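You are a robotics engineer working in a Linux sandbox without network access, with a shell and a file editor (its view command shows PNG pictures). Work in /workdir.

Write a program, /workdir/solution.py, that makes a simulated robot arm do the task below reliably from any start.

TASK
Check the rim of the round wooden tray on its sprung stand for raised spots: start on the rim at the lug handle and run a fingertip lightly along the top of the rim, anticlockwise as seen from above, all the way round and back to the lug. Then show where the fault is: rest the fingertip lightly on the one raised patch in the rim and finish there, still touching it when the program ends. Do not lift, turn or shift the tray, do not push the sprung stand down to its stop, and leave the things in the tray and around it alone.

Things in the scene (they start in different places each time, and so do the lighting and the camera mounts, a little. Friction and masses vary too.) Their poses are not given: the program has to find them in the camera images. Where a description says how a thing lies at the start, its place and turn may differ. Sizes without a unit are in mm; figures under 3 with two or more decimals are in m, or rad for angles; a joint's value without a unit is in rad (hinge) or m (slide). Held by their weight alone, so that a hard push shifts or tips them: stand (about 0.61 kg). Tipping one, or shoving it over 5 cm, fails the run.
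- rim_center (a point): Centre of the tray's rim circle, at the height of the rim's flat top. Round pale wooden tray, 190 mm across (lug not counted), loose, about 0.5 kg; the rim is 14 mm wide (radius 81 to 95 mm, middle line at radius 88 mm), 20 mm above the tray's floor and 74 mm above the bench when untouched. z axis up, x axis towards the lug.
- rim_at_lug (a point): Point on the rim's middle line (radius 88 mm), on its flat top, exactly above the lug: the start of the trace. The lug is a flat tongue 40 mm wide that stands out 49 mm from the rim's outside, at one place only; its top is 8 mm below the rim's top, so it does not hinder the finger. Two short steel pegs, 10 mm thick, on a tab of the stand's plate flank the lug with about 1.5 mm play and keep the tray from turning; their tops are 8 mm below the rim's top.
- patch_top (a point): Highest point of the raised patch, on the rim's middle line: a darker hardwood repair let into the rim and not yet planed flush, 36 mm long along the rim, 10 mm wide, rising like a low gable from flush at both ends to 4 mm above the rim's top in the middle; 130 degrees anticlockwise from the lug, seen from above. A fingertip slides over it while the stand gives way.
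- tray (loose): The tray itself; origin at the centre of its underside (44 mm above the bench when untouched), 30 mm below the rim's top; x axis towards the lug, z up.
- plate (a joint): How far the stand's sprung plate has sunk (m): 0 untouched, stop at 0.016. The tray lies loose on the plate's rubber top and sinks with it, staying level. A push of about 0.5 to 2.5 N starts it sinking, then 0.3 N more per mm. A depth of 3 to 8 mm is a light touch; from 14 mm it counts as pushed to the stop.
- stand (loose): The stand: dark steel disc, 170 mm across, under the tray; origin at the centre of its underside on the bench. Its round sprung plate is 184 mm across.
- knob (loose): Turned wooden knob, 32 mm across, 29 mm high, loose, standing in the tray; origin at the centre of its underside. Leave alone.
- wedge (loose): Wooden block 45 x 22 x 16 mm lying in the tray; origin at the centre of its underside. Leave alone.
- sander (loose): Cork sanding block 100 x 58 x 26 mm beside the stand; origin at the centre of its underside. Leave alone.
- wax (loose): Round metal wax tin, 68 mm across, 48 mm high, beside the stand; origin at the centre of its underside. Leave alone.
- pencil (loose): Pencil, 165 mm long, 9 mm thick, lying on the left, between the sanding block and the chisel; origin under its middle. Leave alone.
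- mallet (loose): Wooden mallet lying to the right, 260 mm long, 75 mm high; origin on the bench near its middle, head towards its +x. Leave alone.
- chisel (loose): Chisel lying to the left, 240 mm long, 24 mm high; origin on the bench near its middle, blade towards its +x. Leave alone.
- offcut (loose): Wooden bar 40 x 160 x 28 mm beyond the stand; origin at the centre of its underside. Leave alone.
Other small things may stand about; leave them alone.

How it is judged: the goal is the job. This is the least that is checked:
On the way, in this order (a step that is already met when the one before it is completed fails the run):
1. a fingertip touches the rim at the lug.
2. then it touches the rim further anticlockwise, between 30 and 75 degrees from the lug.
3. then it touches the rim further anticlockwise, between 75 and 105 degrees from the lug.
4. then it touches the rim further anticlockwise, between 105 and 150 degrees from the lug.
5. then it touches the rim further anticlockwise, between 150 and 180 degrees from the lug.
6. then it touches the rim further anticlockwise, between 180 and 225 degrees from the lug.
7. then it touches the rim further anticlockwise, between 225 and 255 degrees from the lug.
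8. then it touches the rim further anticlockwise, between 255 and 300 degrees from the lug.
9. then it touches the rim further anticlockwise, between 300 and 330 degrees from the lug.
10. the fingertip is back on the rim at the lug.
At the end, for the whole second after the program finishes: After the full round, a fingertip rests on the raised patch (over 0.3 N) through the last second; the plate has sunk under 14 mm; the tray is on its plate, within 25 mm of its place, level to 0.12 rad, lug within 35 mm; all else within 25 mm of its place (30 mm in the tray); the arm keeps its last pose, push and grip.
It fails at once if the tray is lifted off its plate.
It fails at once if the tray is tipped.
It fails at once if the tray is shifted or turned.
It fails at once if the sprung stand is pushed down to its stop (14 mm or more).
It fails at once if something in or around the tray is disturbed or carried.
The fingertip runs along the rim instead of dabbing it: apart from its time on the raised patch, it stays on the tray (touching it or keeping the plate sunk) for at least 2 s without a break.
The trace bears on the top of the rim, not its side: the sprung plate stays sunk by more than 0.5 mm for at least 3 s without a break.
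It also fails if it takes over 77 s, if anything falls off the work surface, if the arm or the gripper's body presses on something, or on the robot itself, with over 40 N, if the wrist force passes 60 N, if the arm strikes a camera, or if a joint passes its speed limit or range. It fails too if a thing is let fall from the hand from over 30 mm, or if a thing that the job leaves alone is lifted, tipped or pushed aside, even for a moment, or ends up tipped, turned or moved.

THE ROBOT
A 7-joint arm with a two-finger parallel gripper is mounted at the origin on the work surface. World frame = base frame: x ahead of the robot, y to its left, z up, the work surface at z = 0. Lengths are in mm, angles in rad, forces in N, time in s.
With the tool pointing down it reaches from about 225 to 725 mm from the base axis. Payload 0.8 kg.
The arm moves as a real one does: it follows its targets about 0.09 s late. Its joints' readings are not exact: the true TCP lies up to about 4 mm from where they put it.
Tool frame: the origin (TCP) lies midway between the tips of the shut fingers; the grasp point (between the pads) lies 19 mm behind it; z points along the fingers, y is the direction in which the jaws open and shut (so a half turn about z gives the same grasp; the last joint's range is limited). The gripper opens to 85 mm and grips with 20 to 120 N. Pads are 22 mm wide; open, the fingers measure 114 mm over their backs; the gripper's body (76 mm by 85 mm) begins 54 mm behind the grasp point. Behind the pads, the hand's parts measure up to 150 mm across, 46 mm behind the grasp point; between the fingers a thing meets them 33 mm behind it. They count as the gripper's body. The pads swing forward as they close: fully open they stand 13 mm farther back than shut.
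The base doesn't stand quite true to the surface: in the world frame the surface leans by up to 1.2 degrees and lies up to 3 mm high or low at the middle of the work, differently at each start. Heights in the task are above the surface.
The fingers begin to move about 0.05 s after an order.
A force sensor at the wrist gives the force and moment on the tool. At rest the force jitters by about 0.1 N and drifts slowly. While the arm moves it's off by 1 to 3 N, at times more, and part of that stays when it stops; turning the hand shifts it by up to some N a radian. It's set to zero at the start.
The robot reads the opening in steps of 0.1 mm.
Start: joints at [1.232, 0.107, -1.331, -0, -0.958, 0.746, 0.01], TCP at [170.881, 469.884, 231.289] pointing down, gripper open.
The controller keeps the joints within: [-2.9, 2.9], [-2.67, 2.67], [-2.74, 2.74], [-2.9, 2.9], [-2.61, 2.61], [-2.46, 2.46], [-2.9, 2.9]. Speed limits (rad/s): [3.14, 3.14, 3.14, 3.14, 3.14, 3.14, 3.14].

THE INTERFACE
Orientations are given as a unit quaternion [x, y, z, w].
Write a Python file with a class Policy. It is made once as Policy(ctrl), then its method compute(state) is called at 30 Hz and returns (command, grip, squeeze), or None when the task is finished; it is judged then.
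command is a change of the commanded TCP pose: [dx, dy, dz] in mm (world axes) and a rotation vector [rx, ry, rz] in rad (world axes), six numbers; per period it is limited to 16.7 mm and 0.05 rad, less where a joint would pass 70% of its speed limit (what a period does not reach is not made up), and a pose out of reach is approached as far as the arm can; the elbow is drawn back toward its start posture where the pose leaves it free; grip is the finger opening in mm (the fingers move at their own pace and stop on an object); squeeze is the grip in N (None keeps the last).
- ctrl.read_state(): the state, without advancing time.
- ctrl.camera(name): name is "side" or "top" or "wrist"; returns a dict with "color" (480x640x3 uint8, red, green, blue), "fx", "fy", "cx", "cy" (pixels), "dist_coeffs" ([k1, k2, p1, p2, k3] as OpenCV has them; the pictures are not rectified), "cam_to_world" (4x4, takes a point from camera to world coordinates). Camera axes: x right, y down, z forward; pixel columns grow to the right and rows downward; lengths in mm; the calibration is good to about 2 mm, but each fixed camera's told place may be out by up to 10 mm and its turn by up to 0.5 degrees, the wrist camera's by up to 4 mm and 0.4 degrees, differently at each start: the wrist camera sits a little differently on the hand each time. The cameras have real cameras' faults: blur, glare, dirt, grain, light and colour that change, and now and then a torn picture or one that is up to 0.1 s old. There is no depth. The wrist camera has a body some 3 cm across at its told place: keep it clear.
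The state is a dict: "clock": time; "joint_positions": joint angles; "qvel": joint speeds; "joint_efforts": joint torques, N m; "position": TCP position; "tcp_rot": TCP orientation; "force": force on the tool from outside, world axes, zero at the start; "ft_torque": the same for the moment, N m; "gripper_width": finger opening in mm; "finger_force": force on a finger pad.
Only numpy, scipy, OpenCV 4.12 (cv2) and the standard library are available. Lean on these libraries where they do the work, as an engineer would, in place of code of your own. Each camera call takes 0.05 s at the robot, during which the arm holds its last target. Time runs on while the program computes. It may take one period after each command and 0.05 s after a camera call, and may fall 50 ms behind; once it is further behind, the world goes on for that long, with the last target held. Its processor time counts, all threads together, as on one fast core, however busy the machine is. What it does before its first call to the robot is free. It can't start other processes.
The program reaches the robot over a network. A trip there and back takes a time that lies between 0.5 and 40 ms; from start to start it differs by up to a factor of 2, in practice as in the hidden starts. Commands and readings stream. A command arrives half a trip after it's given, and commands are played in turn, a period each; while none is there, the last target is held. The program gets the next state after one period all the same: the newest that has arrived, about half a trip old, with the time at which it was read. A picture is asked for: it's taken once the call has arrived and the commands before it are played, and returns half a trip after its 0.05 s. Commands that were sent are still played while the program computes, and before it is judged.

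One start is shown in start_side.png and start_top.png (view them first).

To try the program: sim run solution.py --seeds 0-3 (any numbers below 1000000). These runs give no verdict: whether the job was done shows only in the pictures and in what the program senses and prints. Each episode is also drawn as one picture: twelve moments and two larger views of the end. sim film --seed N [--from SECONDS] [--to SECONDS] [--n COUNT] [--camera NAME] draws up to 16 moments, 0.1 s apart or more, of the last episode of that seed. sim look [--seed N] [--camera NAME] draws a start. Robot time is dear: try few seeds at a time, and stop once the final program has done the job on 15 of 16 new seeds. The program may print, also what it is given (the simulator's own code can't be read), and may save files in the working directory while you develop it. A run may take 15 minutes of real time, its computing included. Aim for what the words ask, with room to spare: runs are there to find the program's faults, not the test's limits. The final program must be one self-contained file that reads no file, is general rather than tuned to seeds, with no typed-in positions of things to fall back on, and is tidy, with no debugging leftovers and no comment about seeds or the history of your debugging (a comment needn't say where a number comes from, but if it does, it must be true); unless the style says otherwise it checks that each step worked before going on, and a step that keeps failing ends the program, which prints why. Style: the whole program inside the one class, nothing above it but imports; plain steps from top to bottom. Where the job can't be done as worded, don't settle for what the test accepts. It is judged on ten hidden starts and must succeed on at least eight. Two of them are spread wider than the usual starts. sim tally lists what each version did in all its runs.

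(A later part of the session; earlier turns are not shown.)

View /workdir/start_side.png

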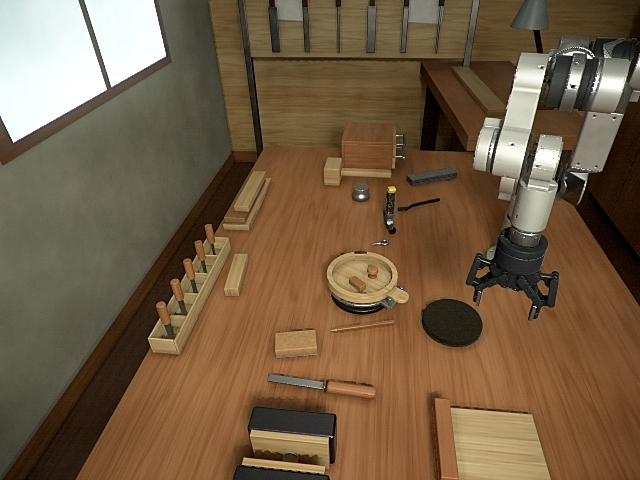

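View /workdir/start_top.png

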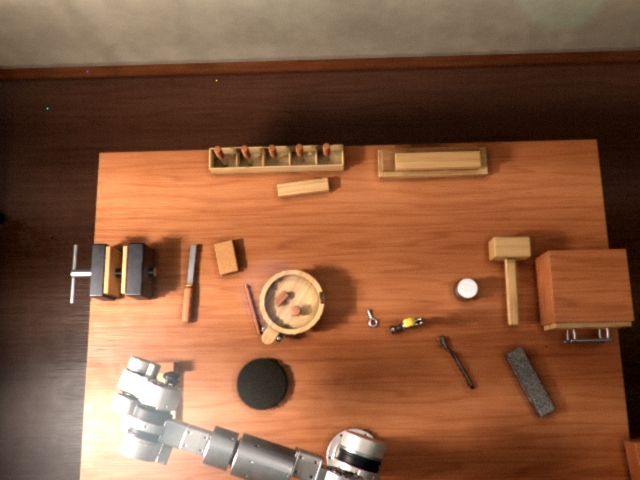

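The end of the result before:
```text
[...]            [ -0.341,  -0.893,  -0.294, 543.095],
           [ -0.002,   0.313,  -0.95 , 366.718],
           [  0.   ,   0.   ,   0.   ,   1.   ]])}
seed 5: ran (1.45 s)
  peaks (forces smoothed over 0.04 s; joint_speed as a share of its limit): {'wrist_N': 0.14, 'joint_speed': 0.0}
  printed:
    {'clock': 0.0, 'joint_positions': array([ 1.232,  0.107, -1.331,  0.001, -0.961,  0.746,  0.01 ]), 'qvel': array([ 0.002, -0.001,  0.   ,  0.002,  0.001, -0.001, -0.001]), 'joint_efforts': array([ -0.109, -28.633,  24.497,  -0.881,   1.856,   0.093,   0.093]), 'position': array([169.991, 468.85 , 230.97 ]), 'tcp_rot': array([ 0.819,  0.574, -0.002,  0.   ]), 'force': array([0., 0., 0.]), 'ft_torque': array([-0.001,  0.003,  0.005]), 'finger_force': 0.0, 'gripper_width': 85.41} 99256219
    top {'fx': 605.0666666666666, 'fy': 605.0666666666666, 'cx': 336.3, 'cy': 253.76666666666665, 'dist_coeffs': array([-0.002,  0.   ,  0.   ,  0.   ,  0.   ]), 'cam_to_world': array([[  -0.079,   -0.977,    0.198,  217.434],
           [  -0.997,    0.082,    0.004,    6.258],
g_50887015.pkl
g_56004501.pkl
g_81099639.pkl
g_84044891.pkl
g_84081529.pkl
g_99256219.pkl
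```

```bash
cd /workdir; for s in $(seq 10 33); do sim look --seed $s --camera top >/dev/null; done; ls pics | wc -l; cat > v.py <<'E'
import cv2,numpy as np,pickle,glob
def proj(c,P):
    T=np.linalg.inv(c['cam_to_world']);K=np.array([[c['fx'],0,c['cx']],[0,c['fy'],c['cy']],[0,0,1]])
    return cv2.projectPoints(P.reshape(-1,3),cv2.Rodrigues(T[:3,:3])[0],T[:3,3],K,c['dist_coeffs'])[0].reshape(P.shape[:-1]+(2,)).astype(np.float32)
def cams():
    C=[pickle.load(open(f,'rb'))['top'] for f in sorted(glob.glob('d/g_*.pkl'))]
    for i in range(8,32):
        c=dict(C[3]);c['color']=cv2.imread(f'pics/look_{i}.png')[...,::-1].copy();C.append(c)
    return C
if __name__=='__main__':
    X,Y=np.meshgrid(np.arange(250,850,2.),np.arange(350,-350,-2.))
    O=[cv2.remap(c['color'],proj(c,np.dstack([X,Y,X*0+74])),None,cv2.INTER_CUBIC)[...,::-1] for c in cams()]
    cv2.imwrite('m.png',np.vstack([np.hstack(O[i:i+6]) for i in range(0,30,6)]))
E
python3 v.py
```

View /workdir/m.png

```text
31
```

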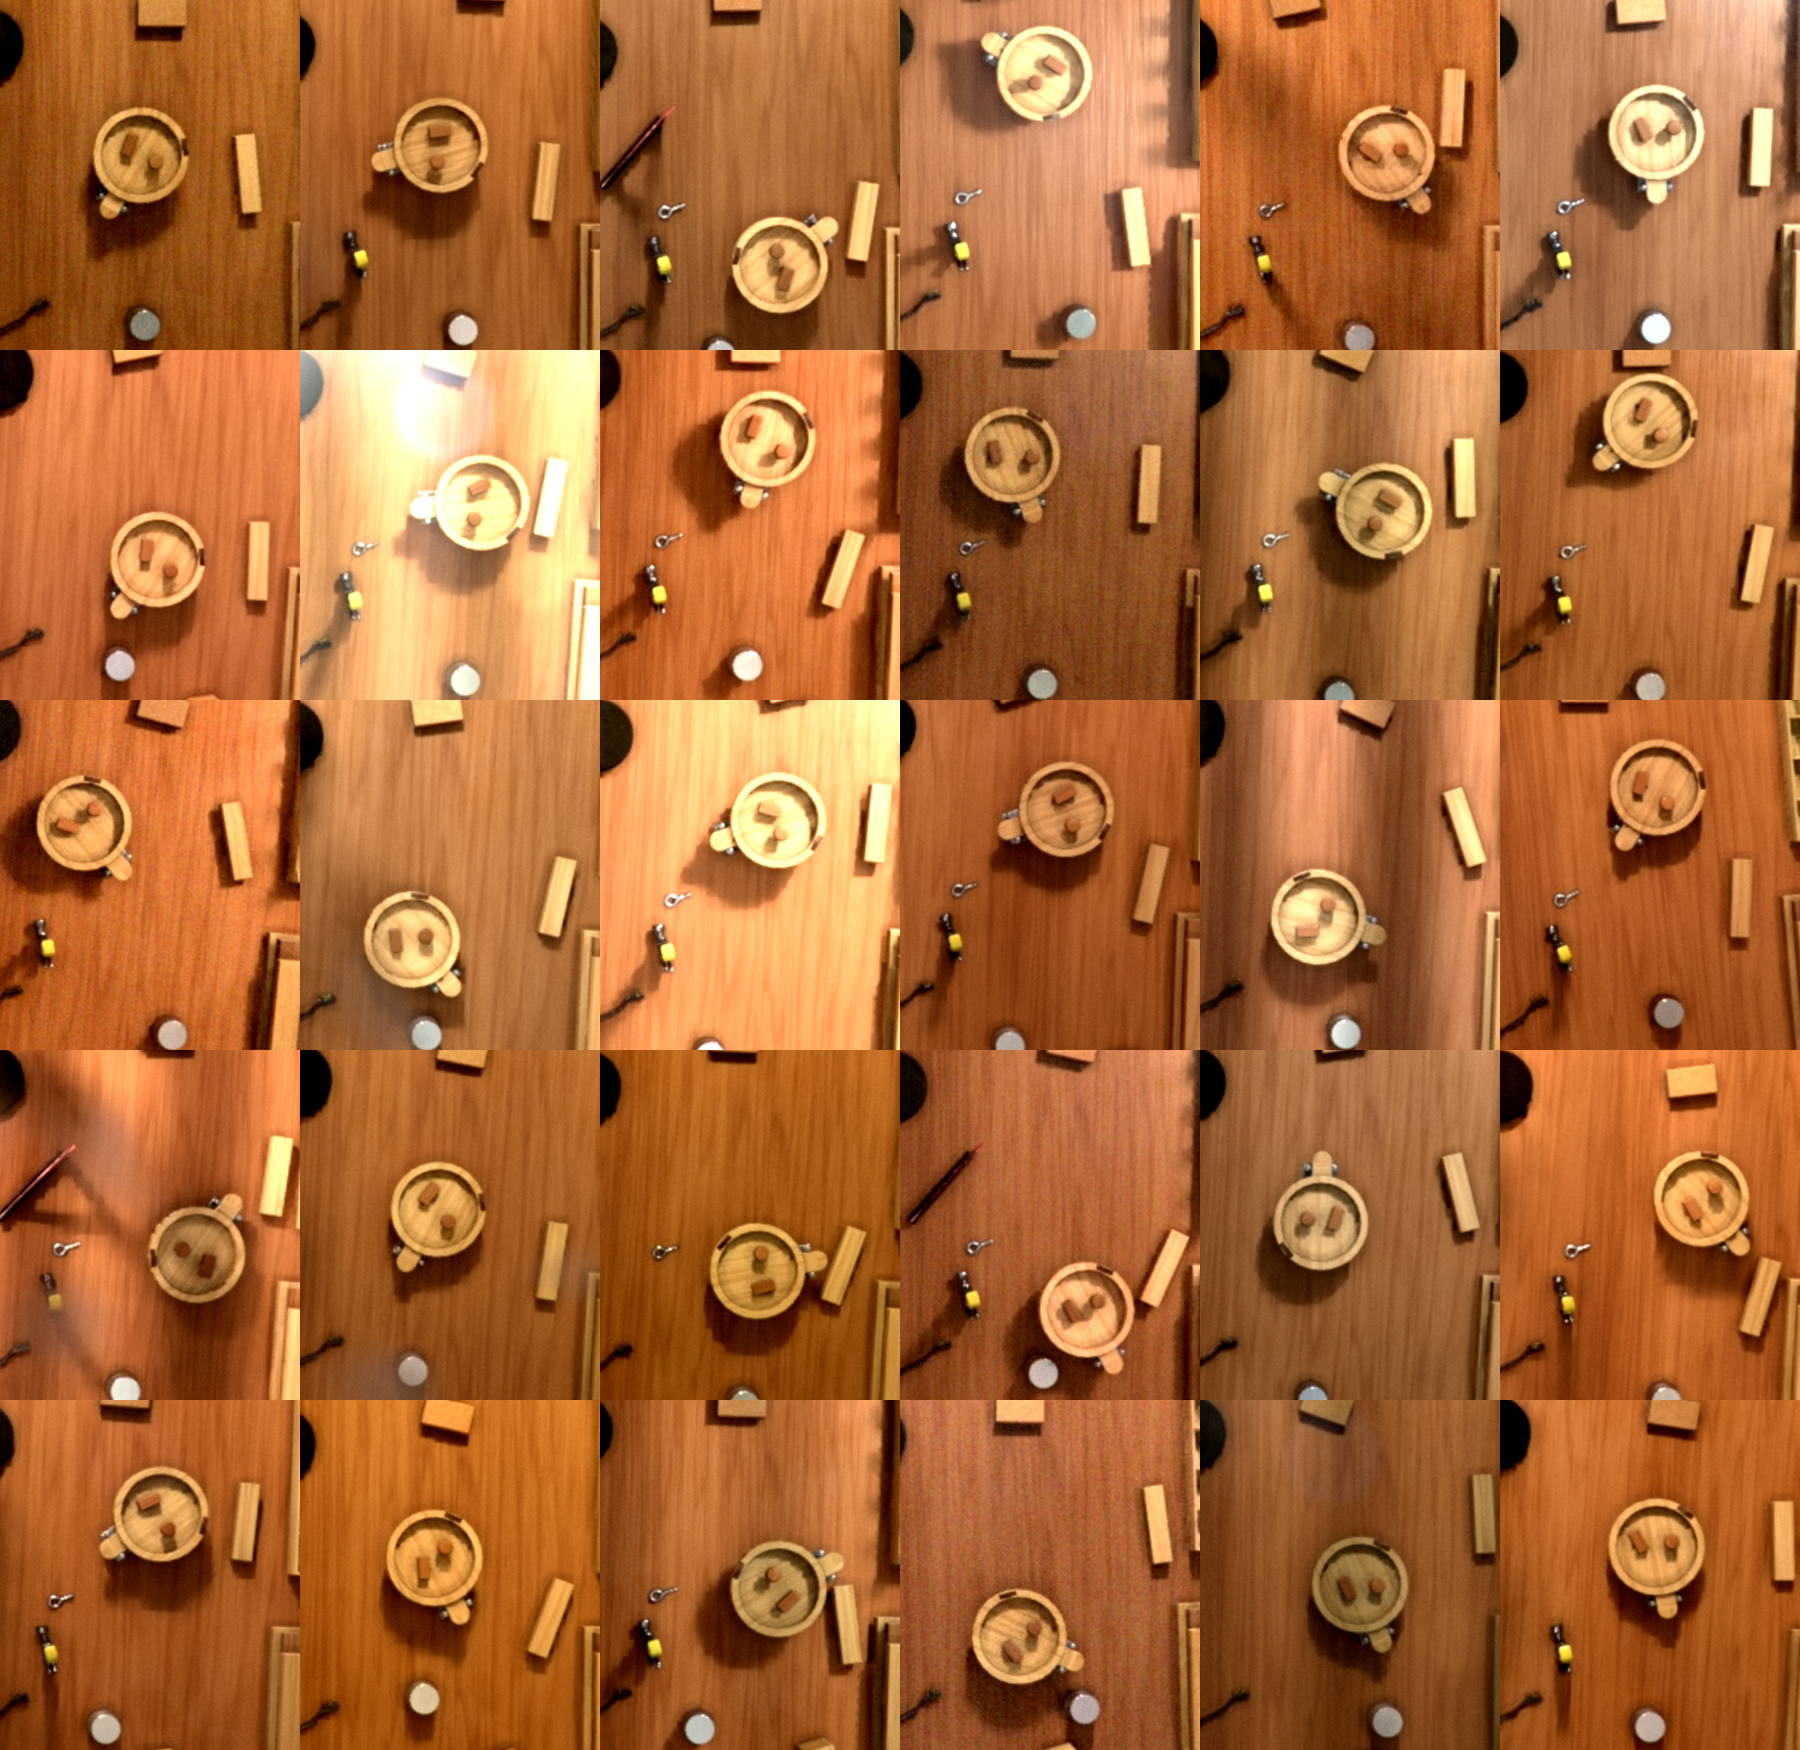

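```bash
cd /workdir; cat > t.py <<'E'
from v import *
import time
def find(c):
    s=2.5
    X,Y=np.meshgrid(np.arange(150,900,s),np.arange(-600,600,s))
    im=cv2.remap(c['color'],proj(c,np.dstack([X,Y,X*0+74])),None,cv2.INTER_LINEAR)
    g=cv2.GaussianBlur(np.log(im[...,1:].mean(2).astype(np.float32)+15),(0,0),0.8)
    gy,gx=np.gradient(g);n=np.hypot(gx,gy)+0.02
    u,v=np.meshgrid(*[np.arange(-42,43)*s]*2);r=np.hypot(u,v)+1e-6
    w=np.exp(-((r-81)/2.5)**2)-np.exp(-((r-95)/2.5)**2);w/=abs(w).sum()
    S=cv2.filter2D(gx/n,-1,w*u/r)+cv2.filter2D(gy/n,-1,w*v/r)
    i=np.unravel_index(S.argmax(),S.shape)
    return X[i],Y[i],S[i],S[np.hypot(X-X[i],Y-Y[i])>30].max()
if __name__=='__main__':
  for c in cams():
    t=time.time();r=find(c);print(np.round(r,2),round(np.hypot(*r[:2])),round(time.time()-t,2))
E
python3 t.py
cat > ex.py <<'E'
import numpy as np, pickle, cv2
from scipy.spatial.transform import Rotation as Ro
E
sed -n '2,4p' v.py >> ex.py; sed -n '3,13p' t.py >> ex.py; cat >> ex.py <<'E'
class Policy:
    def __init__(s, ctrl):
        s.c=ctrl; s.g=s.run(); s.log=[]; s.pics=[]; s.grip=85; s.tag=''
        s.p=np.array([170.881, 469.884, 231.289]); s.R=None
    def compute(s, st):
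        s.st=st
        if s.R is None: s.R=Ro.from_quat(st['tcp_rot'])
        c=next(s.g,None)
        s.log.append(dict(st,cmd=s.p.copy(),cR=s.R.as_quat(),tag=s.tag))
        if c is None:
            pickle.dump((s.log,s.pics),open('/workdir/d/e_%d.pkl'%s.id,'wb'));print(s.id);return None
        return c,s.grip,40
    def step(s,p,R):
        c=np.r_[p-s.p,(R*s.R.inv()).as_rotvec()];s.p=np.array(p,float);s.R=R;return c
    def move(s,p,R,T,w=15):
        p0,R0=s.p.copy(),s.R;d=(R*R0.inv()).as_rotvec();n=int(T*30)
        for i in range(1,n+1):
            a=i/n;a=a*a*(3-2*a);yield s.step(p0+a*(p-p0),Ro.from_rotvec(a*d)*R0)
        for i in range(w): yield np.zeros(6)
    def snap(s):
        s.pics.append(dict(s.c.camera('wrist'),st=s.c.read_state(),tag=s.tag))
    def run(s):
        x,y,_,_=find(s.c.camera('top'));s.id=x*10;print(x,y)
        az=np.arctan2(y,x);R=Ro.from_euler('z',az)*Ro.from_euler('x',np.pi);e=np.array([np.cos(az),np.sin(az),0]);C=np.array([x,y,74])
        s.tag='go'
        yield from s.move(C-e*10+[0,0,150],R,3);s.snap()
        s.grip=0
        yield from s.move(C-e*60+[0,0,150],R,1.5);s.snap()
        yield from s.move(C-e*70+[0,0,100],R,1);s.snap()
        yield from s.move(C-e*88+[0,0,30],R,1.5);s.snap()
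        s.tag='air'
        for i in range(1,361):
            a=az+np.pi+np.radians(i);yield s.step(C+[88*np.cos(a),88*np.sin(a),30],R)
        s.tag='down'
        yield from s.move(C-e*88+[0,0,20],R,1)
        f0=s.st['force'][2]
        while s.st['force'][2]-f0<4 and s.st['position'][2]>63: yield s.step(s.p-[0,0,.2],R)
        yield from s.move(s.p,R,.2);s.snap()
        s.tag='up'
        for i in range(80): yield s.step(s.p+[0,0,.2],R)
E
sim run ex.py --seeds 2-3
```

```text
[5.3e+02 4.0e+01 8.2e-01 2.3e-01] 532 0.07
[5.30e+02 6.25e+01 7.60e-01 2.70e-01] 534 0.04
[ 6.075e+02 -1.800e+02  7.800e-01  2.400e-01] 634 0.04
[5.375e+02 2.025e+02 7.700e-01 2.500e-01] 574 0.04
[6.225e+02 4.500e+01 8.100e-01 2.200e-01] 624 0.04
[5.6e+02 8.5e+01 7.7e-01 2.1e-01] 566 0.04
[ 5.625e+02 -6.750e+01  7.900e-01  2.500e-01] 567 0.04
[6.125e+02 4.750e+01 6.900e-01 2.200e-01] 614 0.04
[5.850e+02 1.725e+02 8.100e-01 2.100e-01] 610 0.04
[4.725e+02 1.400e+02 8.100e-01 2.500e-01] 493 0.04
[6.175e+02 3.000e+01 8.100e-01 2.500e-01] 618 0.04
[5.5e+02 2.1e+02 7.9e-01 2.2e-01] 589 0.04
[4.175e+02 1.050e+02 8.000e-01 2.100e-01] 431 0.04
[ 4.725e+02 -1.275e+02  8.200e-01  3.100e-01] 489 0.04
[6.05e+02 1.10e+02 7.40e-01 2.60e-01] 615 0.05
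[5.825e+02 1.325e+02 7.800e-01 2.200e-01] 597 0.05
[ 4.85e+02 -8.25e+01  8.20e-01  2.90e-01] 492 0.05
[5.65e+02 1.75e+02 7.80e-01 2.50e-01] 591 0.05
[ 6.425e+02 -5.750e+01  7.900e-01  2.700e-01] 645 0.04
[5.25e+02 3.25e+01 8.00e-01 2.20e-01] 526 0.04
[ 5.625e+02 -9.000e+01  8.200e-01  2.400e-01] 570 0.04
[ 6.225e+02 -1.675e+02  8.000e-01  2.300e-01] 645 0.05
[4.9e+02 5.0e+00 8.2e-01 2.5e-01] 490 0.04
[6.525e+02 5.500e+01 7.900e-01 2.700e-01] 655 0.05
[5.70e+02 1.25e+02 7.70e-01 2.40e-01] 584 0.05
[5.175e+02 3.500e+01 8.200e-01 2.200e-01] 519 0.04
[ 6.05e+02 -2.75e+01  7.90e-01  2.50e-01] 606 0.05
[ 4.875e+02 -1.200e+02  8.100e-01  2.000e-01] 502 0.05
[ 5.70e+02 -1.75e+01  8.20e-01  2.40e-01] 570 0.05
[5.625e+02 5.750e+01 8.200e-01 2.200e-01] 565 0.05
seed 2: ran (32.26 s, 0.05 s of it while the program computed)
  peaks (forces smoothed over 0.04 s; joint_speed as a share of its limit): {'wrist_N': 3.94, 'joint_speed': 0.21}
  printed:
    530.0 40.0
    5300.0
seed 3: ran (32.07 s, 0.06 s of it while the program computed)
  peaks (forces smoothed over 0.04 s; joint_speed as a share of its limit): {'wrist_N': 4.19, 'joint_speed': 0.3}
  printed:
    607.5 -180.0
    6075.0
seed 2 drawn, picture: /workdir/pics/film_8_2.png
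seed 3 drawn, picture: /workdir/pics/film_8_3.png
2 run
```

```bash
cd /workdir; cat > pl.py <<'E'
import cv2,numpy as np,pickle,sys
def plot(t,ys,title,W=1800,H=220):
    im=np.full((H,W,3),255,np.uint8);ys=np.array(ys,float).reshape(len(t),-1);lo,hi=np.nanmin(ys),np.nanmax(ys)+1e-9
    X=50+(t-t[0])/(t[-1]-t[0])*(W-60)
    for v in np.linspace(lo,hi,6):
        y=int(H-15-(v-lo)/(hi-lo)*(H-30));cv2.line(im,(50,y),(W,y),(225,)*3);cv2.putText(im,'%.2f'%v,(0,y),0,.4,(0,0,0))
    for s in range(int(t[0])+1,int(t[-1])+1):
        x=int(np.interp(s,t,X));cv2.line(im,(x,0),(x,H),(235,)*3);cv2.putText(im,str(s),(x,H-2),0,.4,(0,0,0))
    for k,y in enumerate(ys.T):
        ok=np.isfinite(y)
        cv2.polylines(im,[np.c_[X,H-15-(y-lo)/(hi-lo)*(H-30)][ok].astype(np.int32)],False,[(0,0,255),(0,160,0),(255,0,0),(0,0,0),(200,0,200),(200,200,0),(0,140,255)][k])
    cv2.putText(im,title,(60,14),0,.5,(0,0,0));return im
E
python3 - <<'E'
from pl import *
from scipy.spatial.transform import Rotation as Ro
O=[];P=[]
for n in (5300,6075):
    L,pics=pickle.load(open(f'd/e_{n}.pkl','rb'));g=lambda k:np.array([l[k] for l in L])[215:]
    t=g('clock')
    O+=[plot(t,g('position')-np.roll(g('cmd'),4,0)*(np.arange(len(t))>4)[:,None]-g('position')*(np.arange(len(t))<=4)[:,None],'pos-cmd'),plot(t,g('force'),'F'),plot(t,np.c_[g('position')[:,2],g('cmd')[:,2]].clip(0,110),'z'),plot(t,np.degrees((Ro.from_quat(g('tcp_rot'))*Ro.from_quat(g('cR')).inv()).as_rotvec()),'rot')]
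    P.append(np.hstack([p['color'][...,::-1] for p in pics[:3]]));P.append(np.hstack([p['color'][...,::-1] for p in pics[2:]]))
    print(g('joint_positions').min(0),g('joint_positions').max(0))
    for p in pics:
        R=Ro.from_quat(p['st']['tcp_rot']);print(R.inv().apply(p['cam_to_world'][:3,3]-p['st']['position']).round(2),(R.inv()*Ro.from_matrix(p['cam_to_world'][:3,:3])).as_euler('ZXY',degrees=True).round(2),p['st']['gripper_width'])
cv2.imwrite('m.png',np.vstack(O));cv2.imwrite('m2.png',np.vstack(P))
E
```

View /workdir/m.png

View /workdir/m2.png

```text
[-0.08338779 -0.0247843  -1.79900558 -0.00534123 -0.96505007  0.4209613
 -0.15908758] [ 0.25525378  0.50251006 -1.16489665  0.00278701 -0.75216902  0.69853154
  0.18088381]
[  78.25    1.22 -141.19] [ 8.996e+01 -1.754e+01 -2.000e-02] 84.94200000000001
[  78.27    1.28 -141.24] [ 8.996e+01 -1.753e+01 -2.000e-02] 0.0
[  78.22    1.27 -141.11] [ 8.996e+01 -1.755e+01 -2.000e-02] 0.0
[  78.32    1.24 -141.33] [ 8.996e+01 -1.753e+01 -2.000e-02] 0.0
[  78.26    1.29 -141.2 ] [ 8.996e+01 -1.754e+01 -2.000e-02] -0.0
[-0.41985774  0.28893431 -1.46210955 -0.00337758 -0.85109381  0.54205698
 -0.13200513] [-1.38644765e-01  8.61832254e-01 -6.90621875e-01  9.15103915e-04
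 -6.07077533e-01  9.66769425e-01  1.49620117e-01]
[  78.28    1.47 -141.27] [ 8.998e+01 -1.753e+01 -1.000e-02] 84.94200000000001
[  78.26    1.3  -141.2 ] [ 8.996e+01 -1.754e+01 -2.000e-02] 0.0
[  78.27    1.26 -141.27] [ 8.996e+01 -1.753e+01 -2.000e-02] 0.0
[  78.21    1.28 -141.25] [ 8.996e+01 -1.754e+01 -2.000e-02] 0.0
[  78.26    1.29 -141.21] [ 8.996e+01 -1.754e+01 -2.000e-02] -0.0
```

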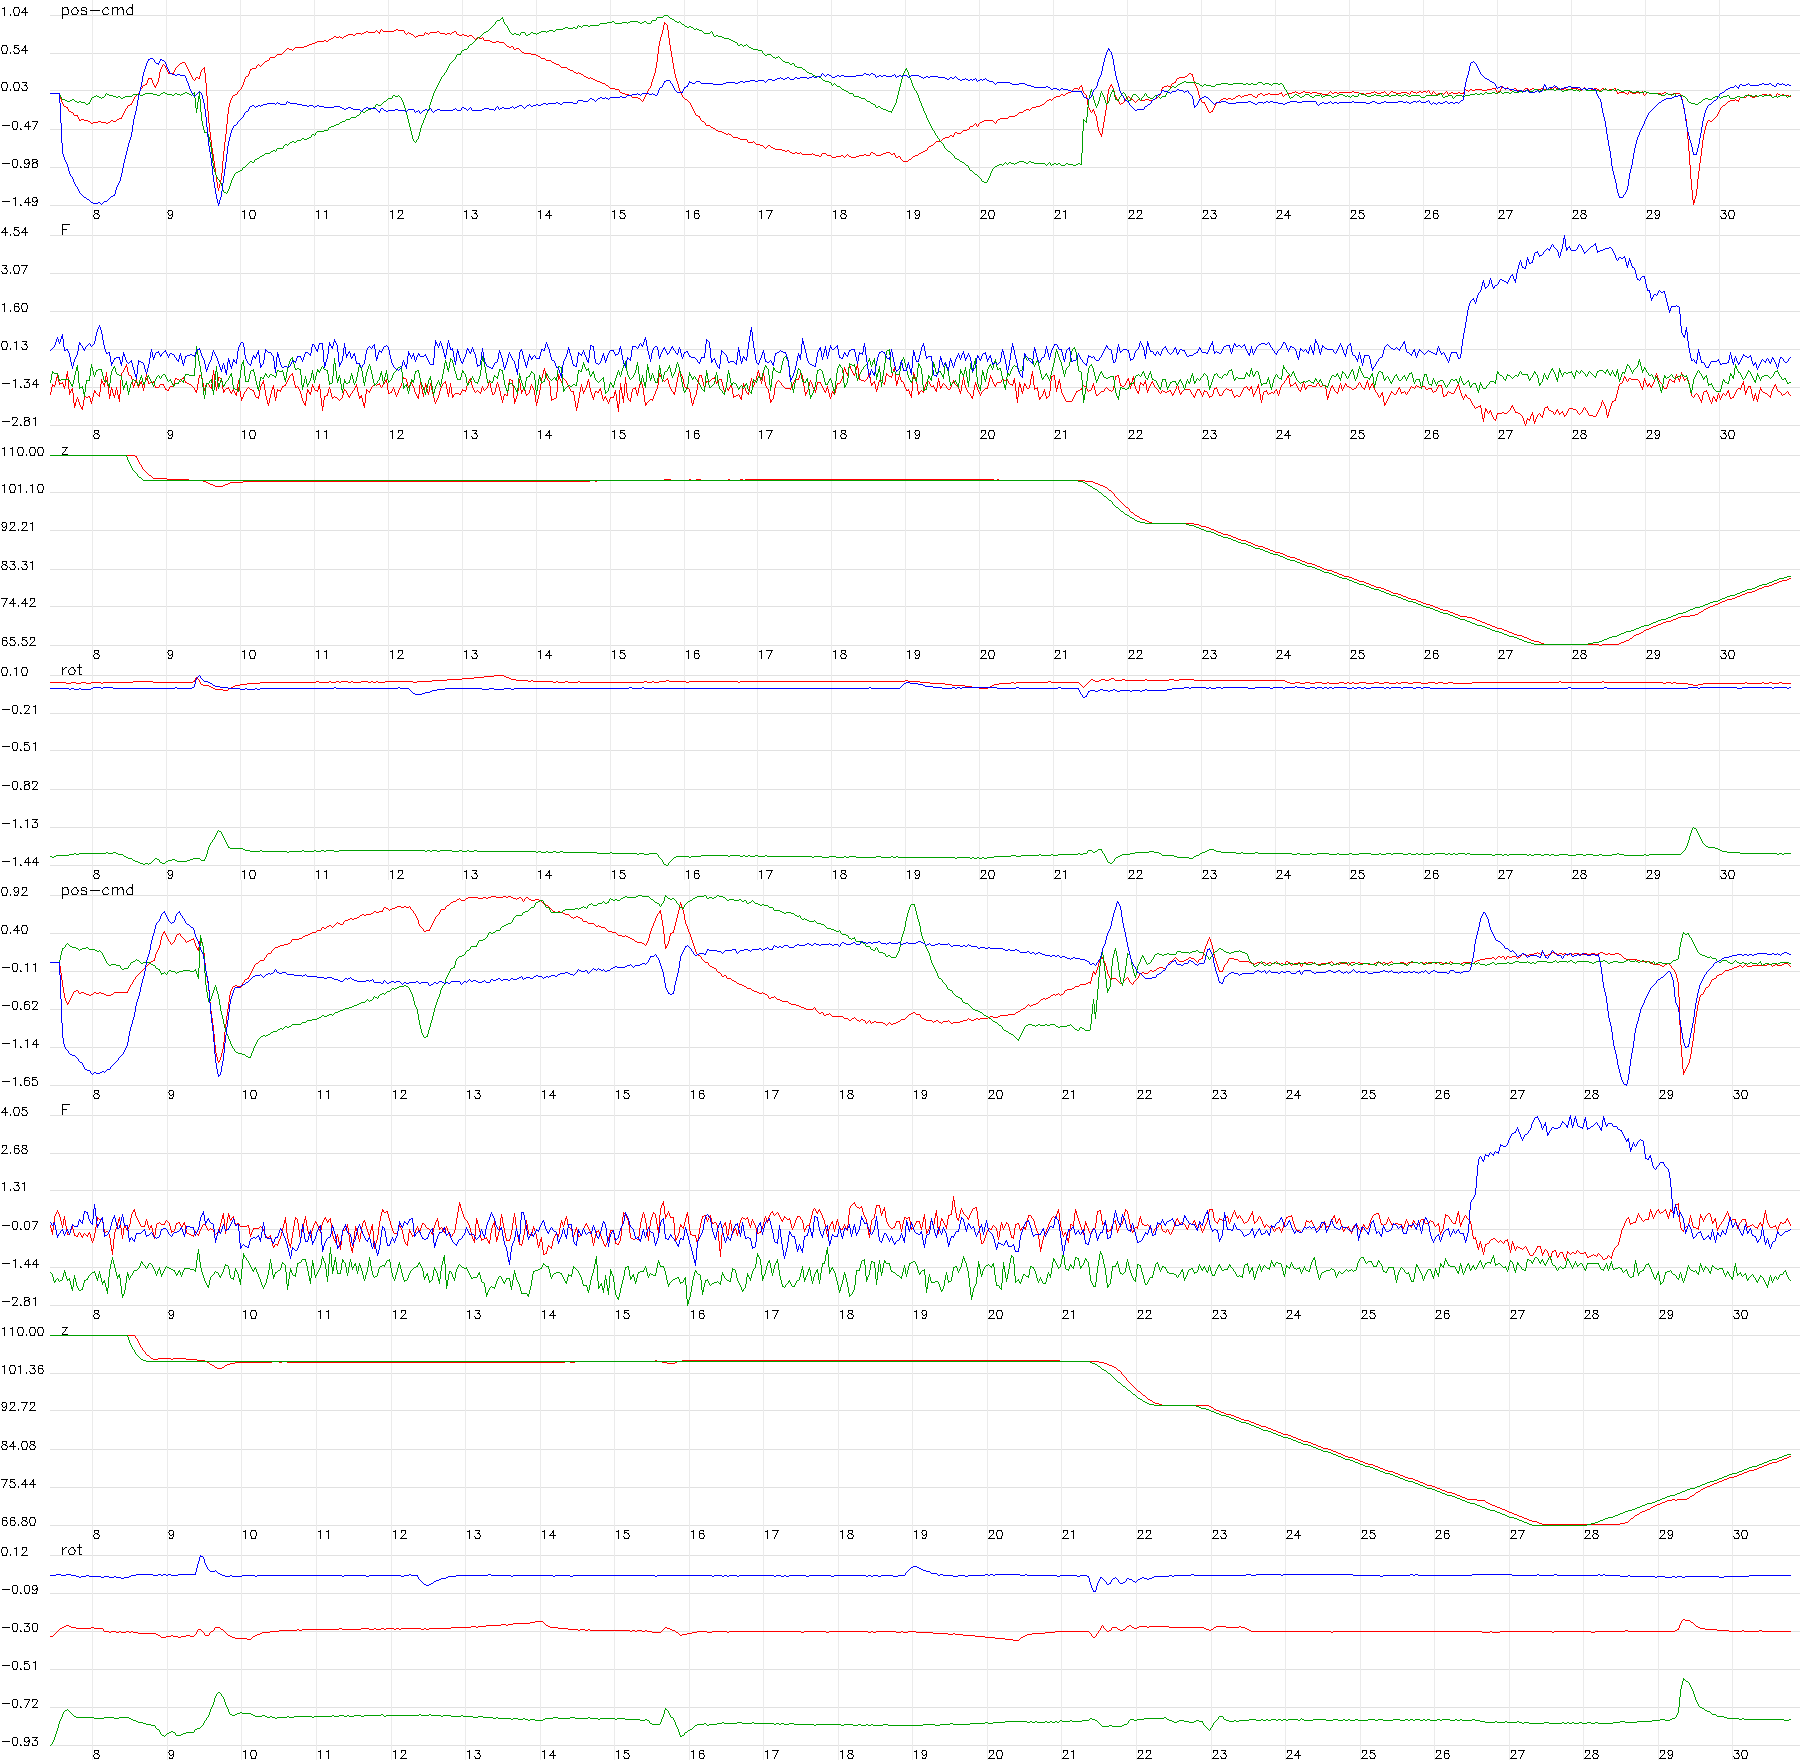

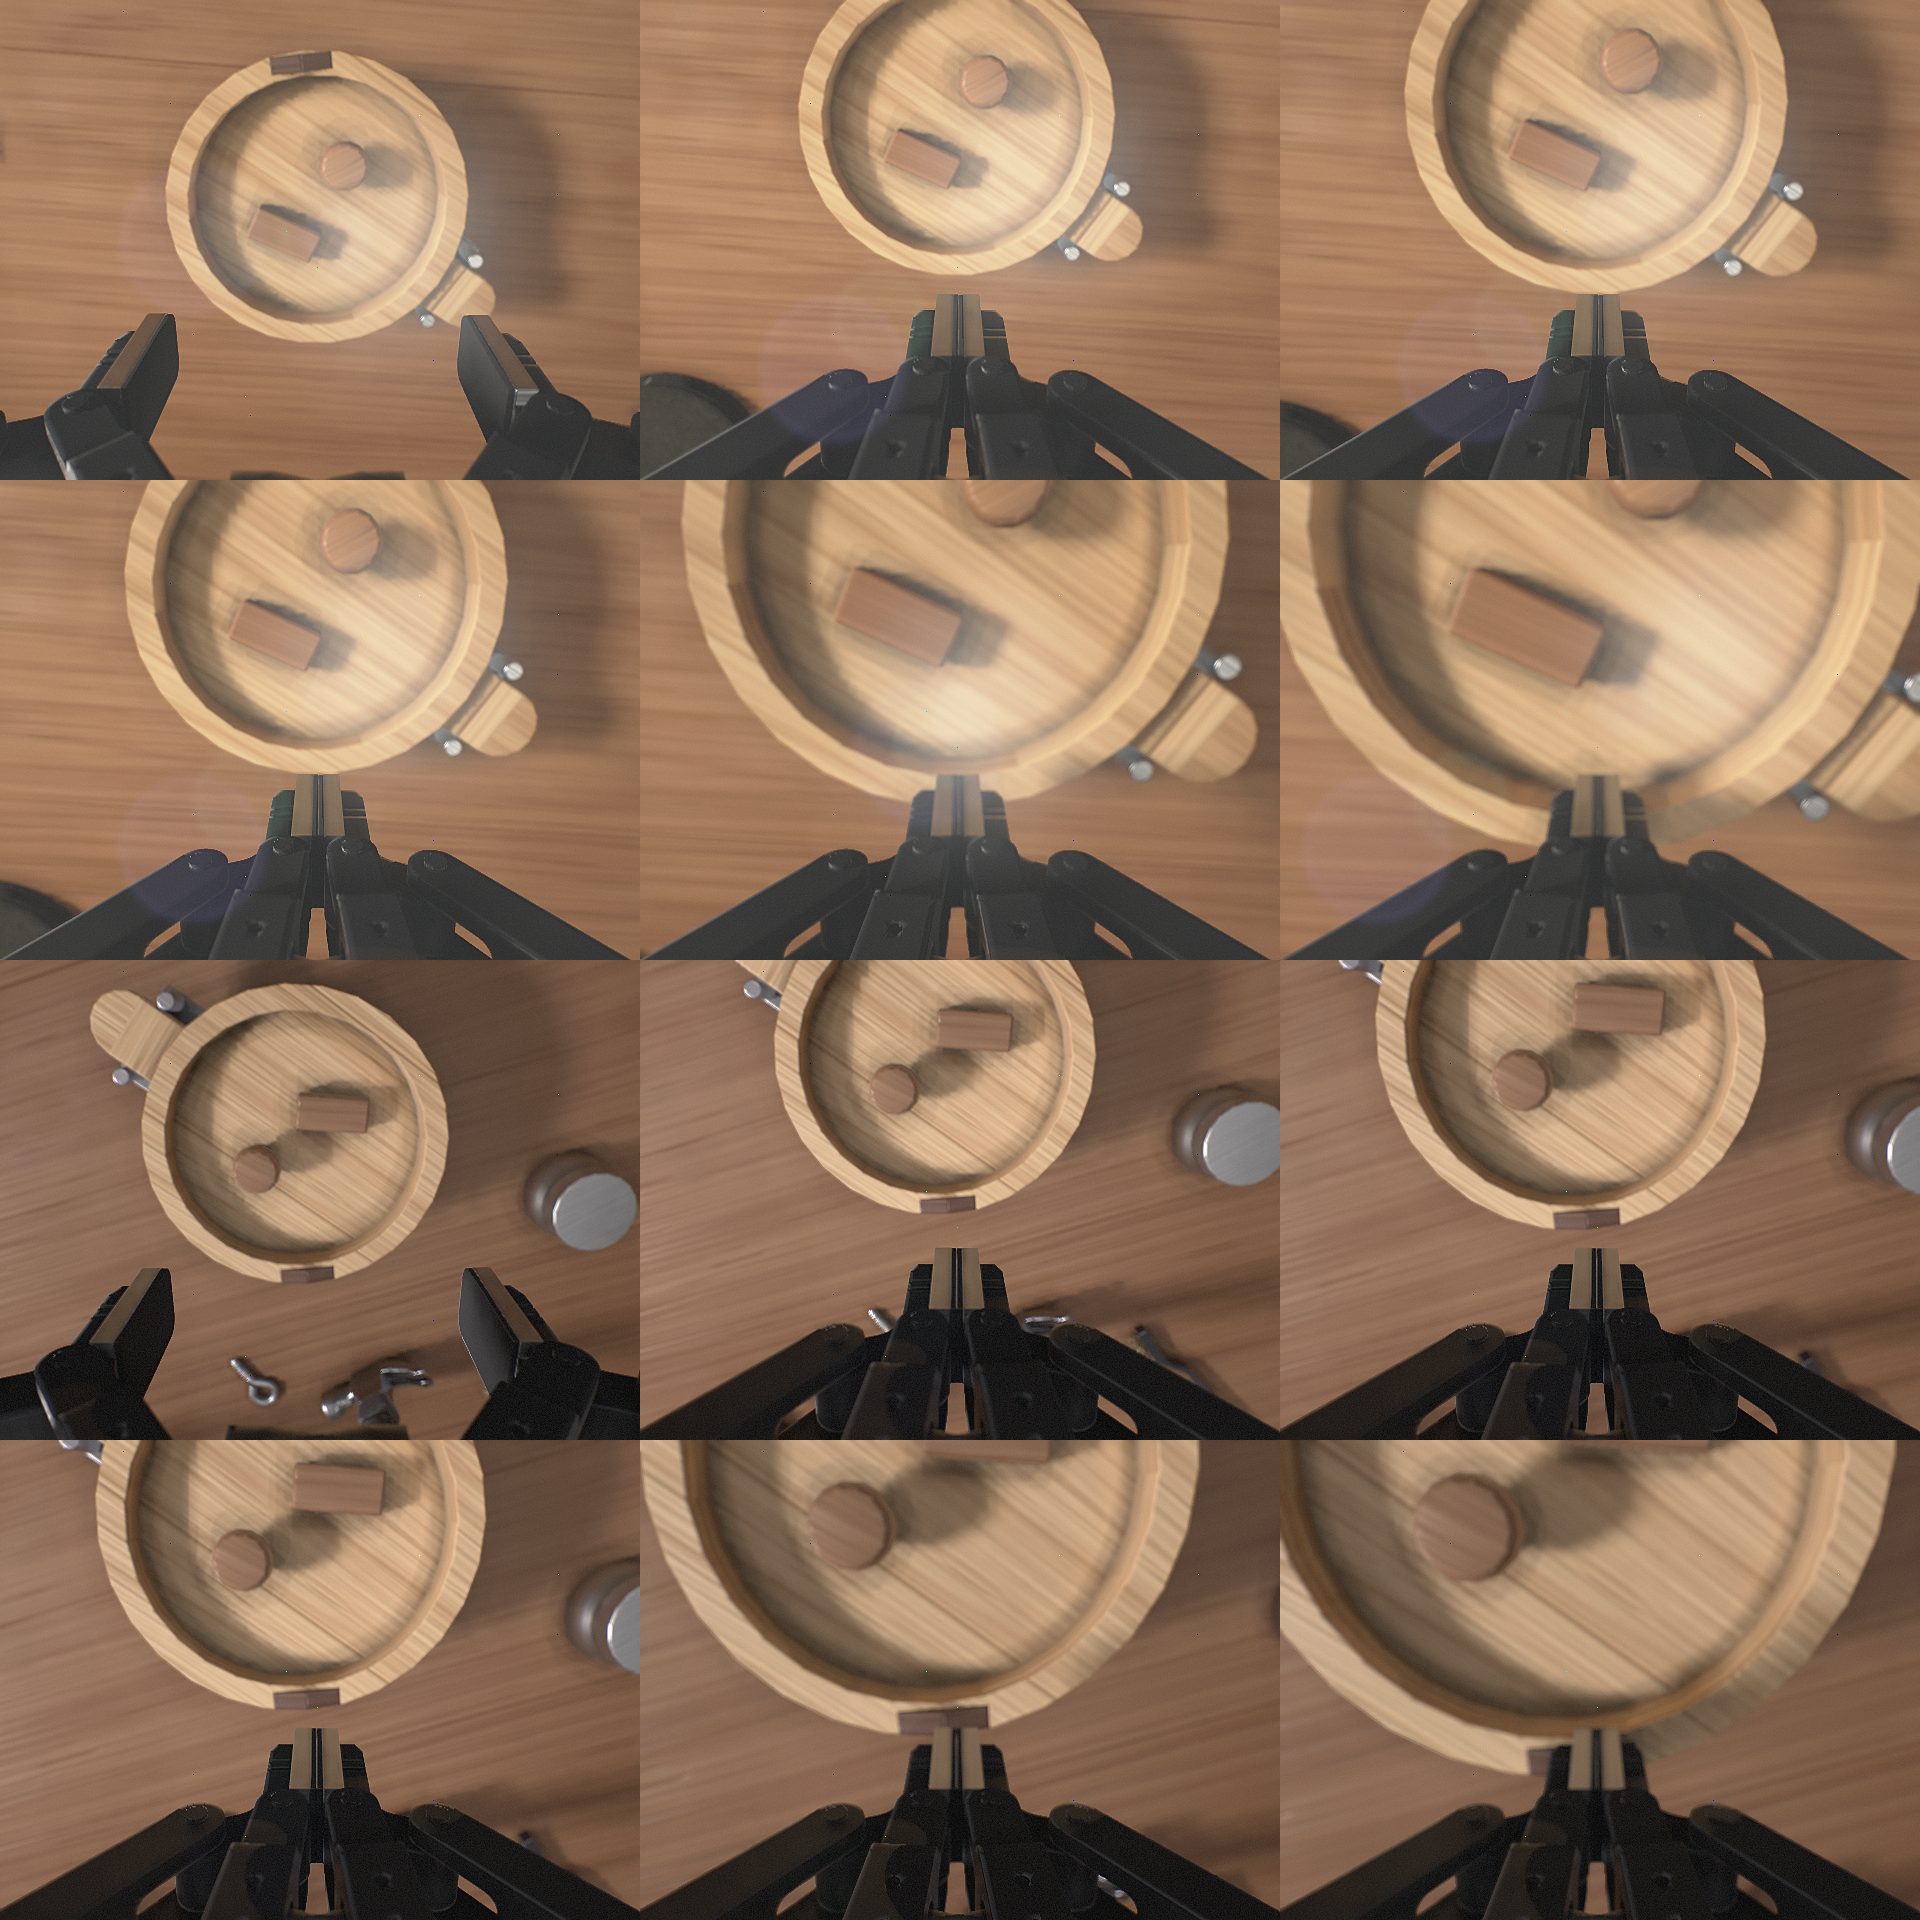

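```bash
cd /workdir; python3 - <<'E'
from pl import *
from scipy.spatial.transform import Rotation as Ro
L=sum([pickle.load(open(f'd/e_{n}.pkl','rb'))[0] for n in (5300,6075)],[])
g=lambda k:np.array([l[k] for l in L]);q=g('joint_positions');p=g('position');z=Ro.from_quat(g('tcp_rot')).apply([0,0,1])
r=np.hypot(p[:,0],p[:,1]);pit=np.arctan2(z[:,0]*np.cos(q[:,0])+z[:,1]*np.sin(q[:,0]),z[:,2])%(2*np.pi)
print(np.linalg.lstsq(np.c_[q[:,[1,2,4,5]],np.ones(len(q))],pit,rcond=None)[0].round(3))
a=np.cumsum(q[:,[1,2,4,5]]*[1,-1,-1,1],1)
A=np.c_[np.exp(1j*a),np.ones(len(q))];w=p[:,2]+1j*r
x=np.linalg.lstsq(A,w,rcond=None)[0];print(x.round(1),abs(x).round(1),abs(A@x-w).max())
i=r.argmax();print(q[i],p[i])
wz=70+x[3].real-x[4].real;print('max reach',np.sqrt(abs(x[:3]).sum()**2-wz**2))
E
```

```text
[ 1. -1. -1.  1. -0.]
[300.1-0.j  392.6+0.j  116.3+0.j  313.8-0.4j 279.9-0.3j] [300.1 392.6 116.3 313.8 279.9] 0.05186937612025492
[-0.27265908  0.86178586 -0.69065272 -0.00130629 -0.60728157  0.96669561
  0.01525818] [ 693.58036354 -199.70037371  104.0839882 ]
max reach 802.2533657245649
```

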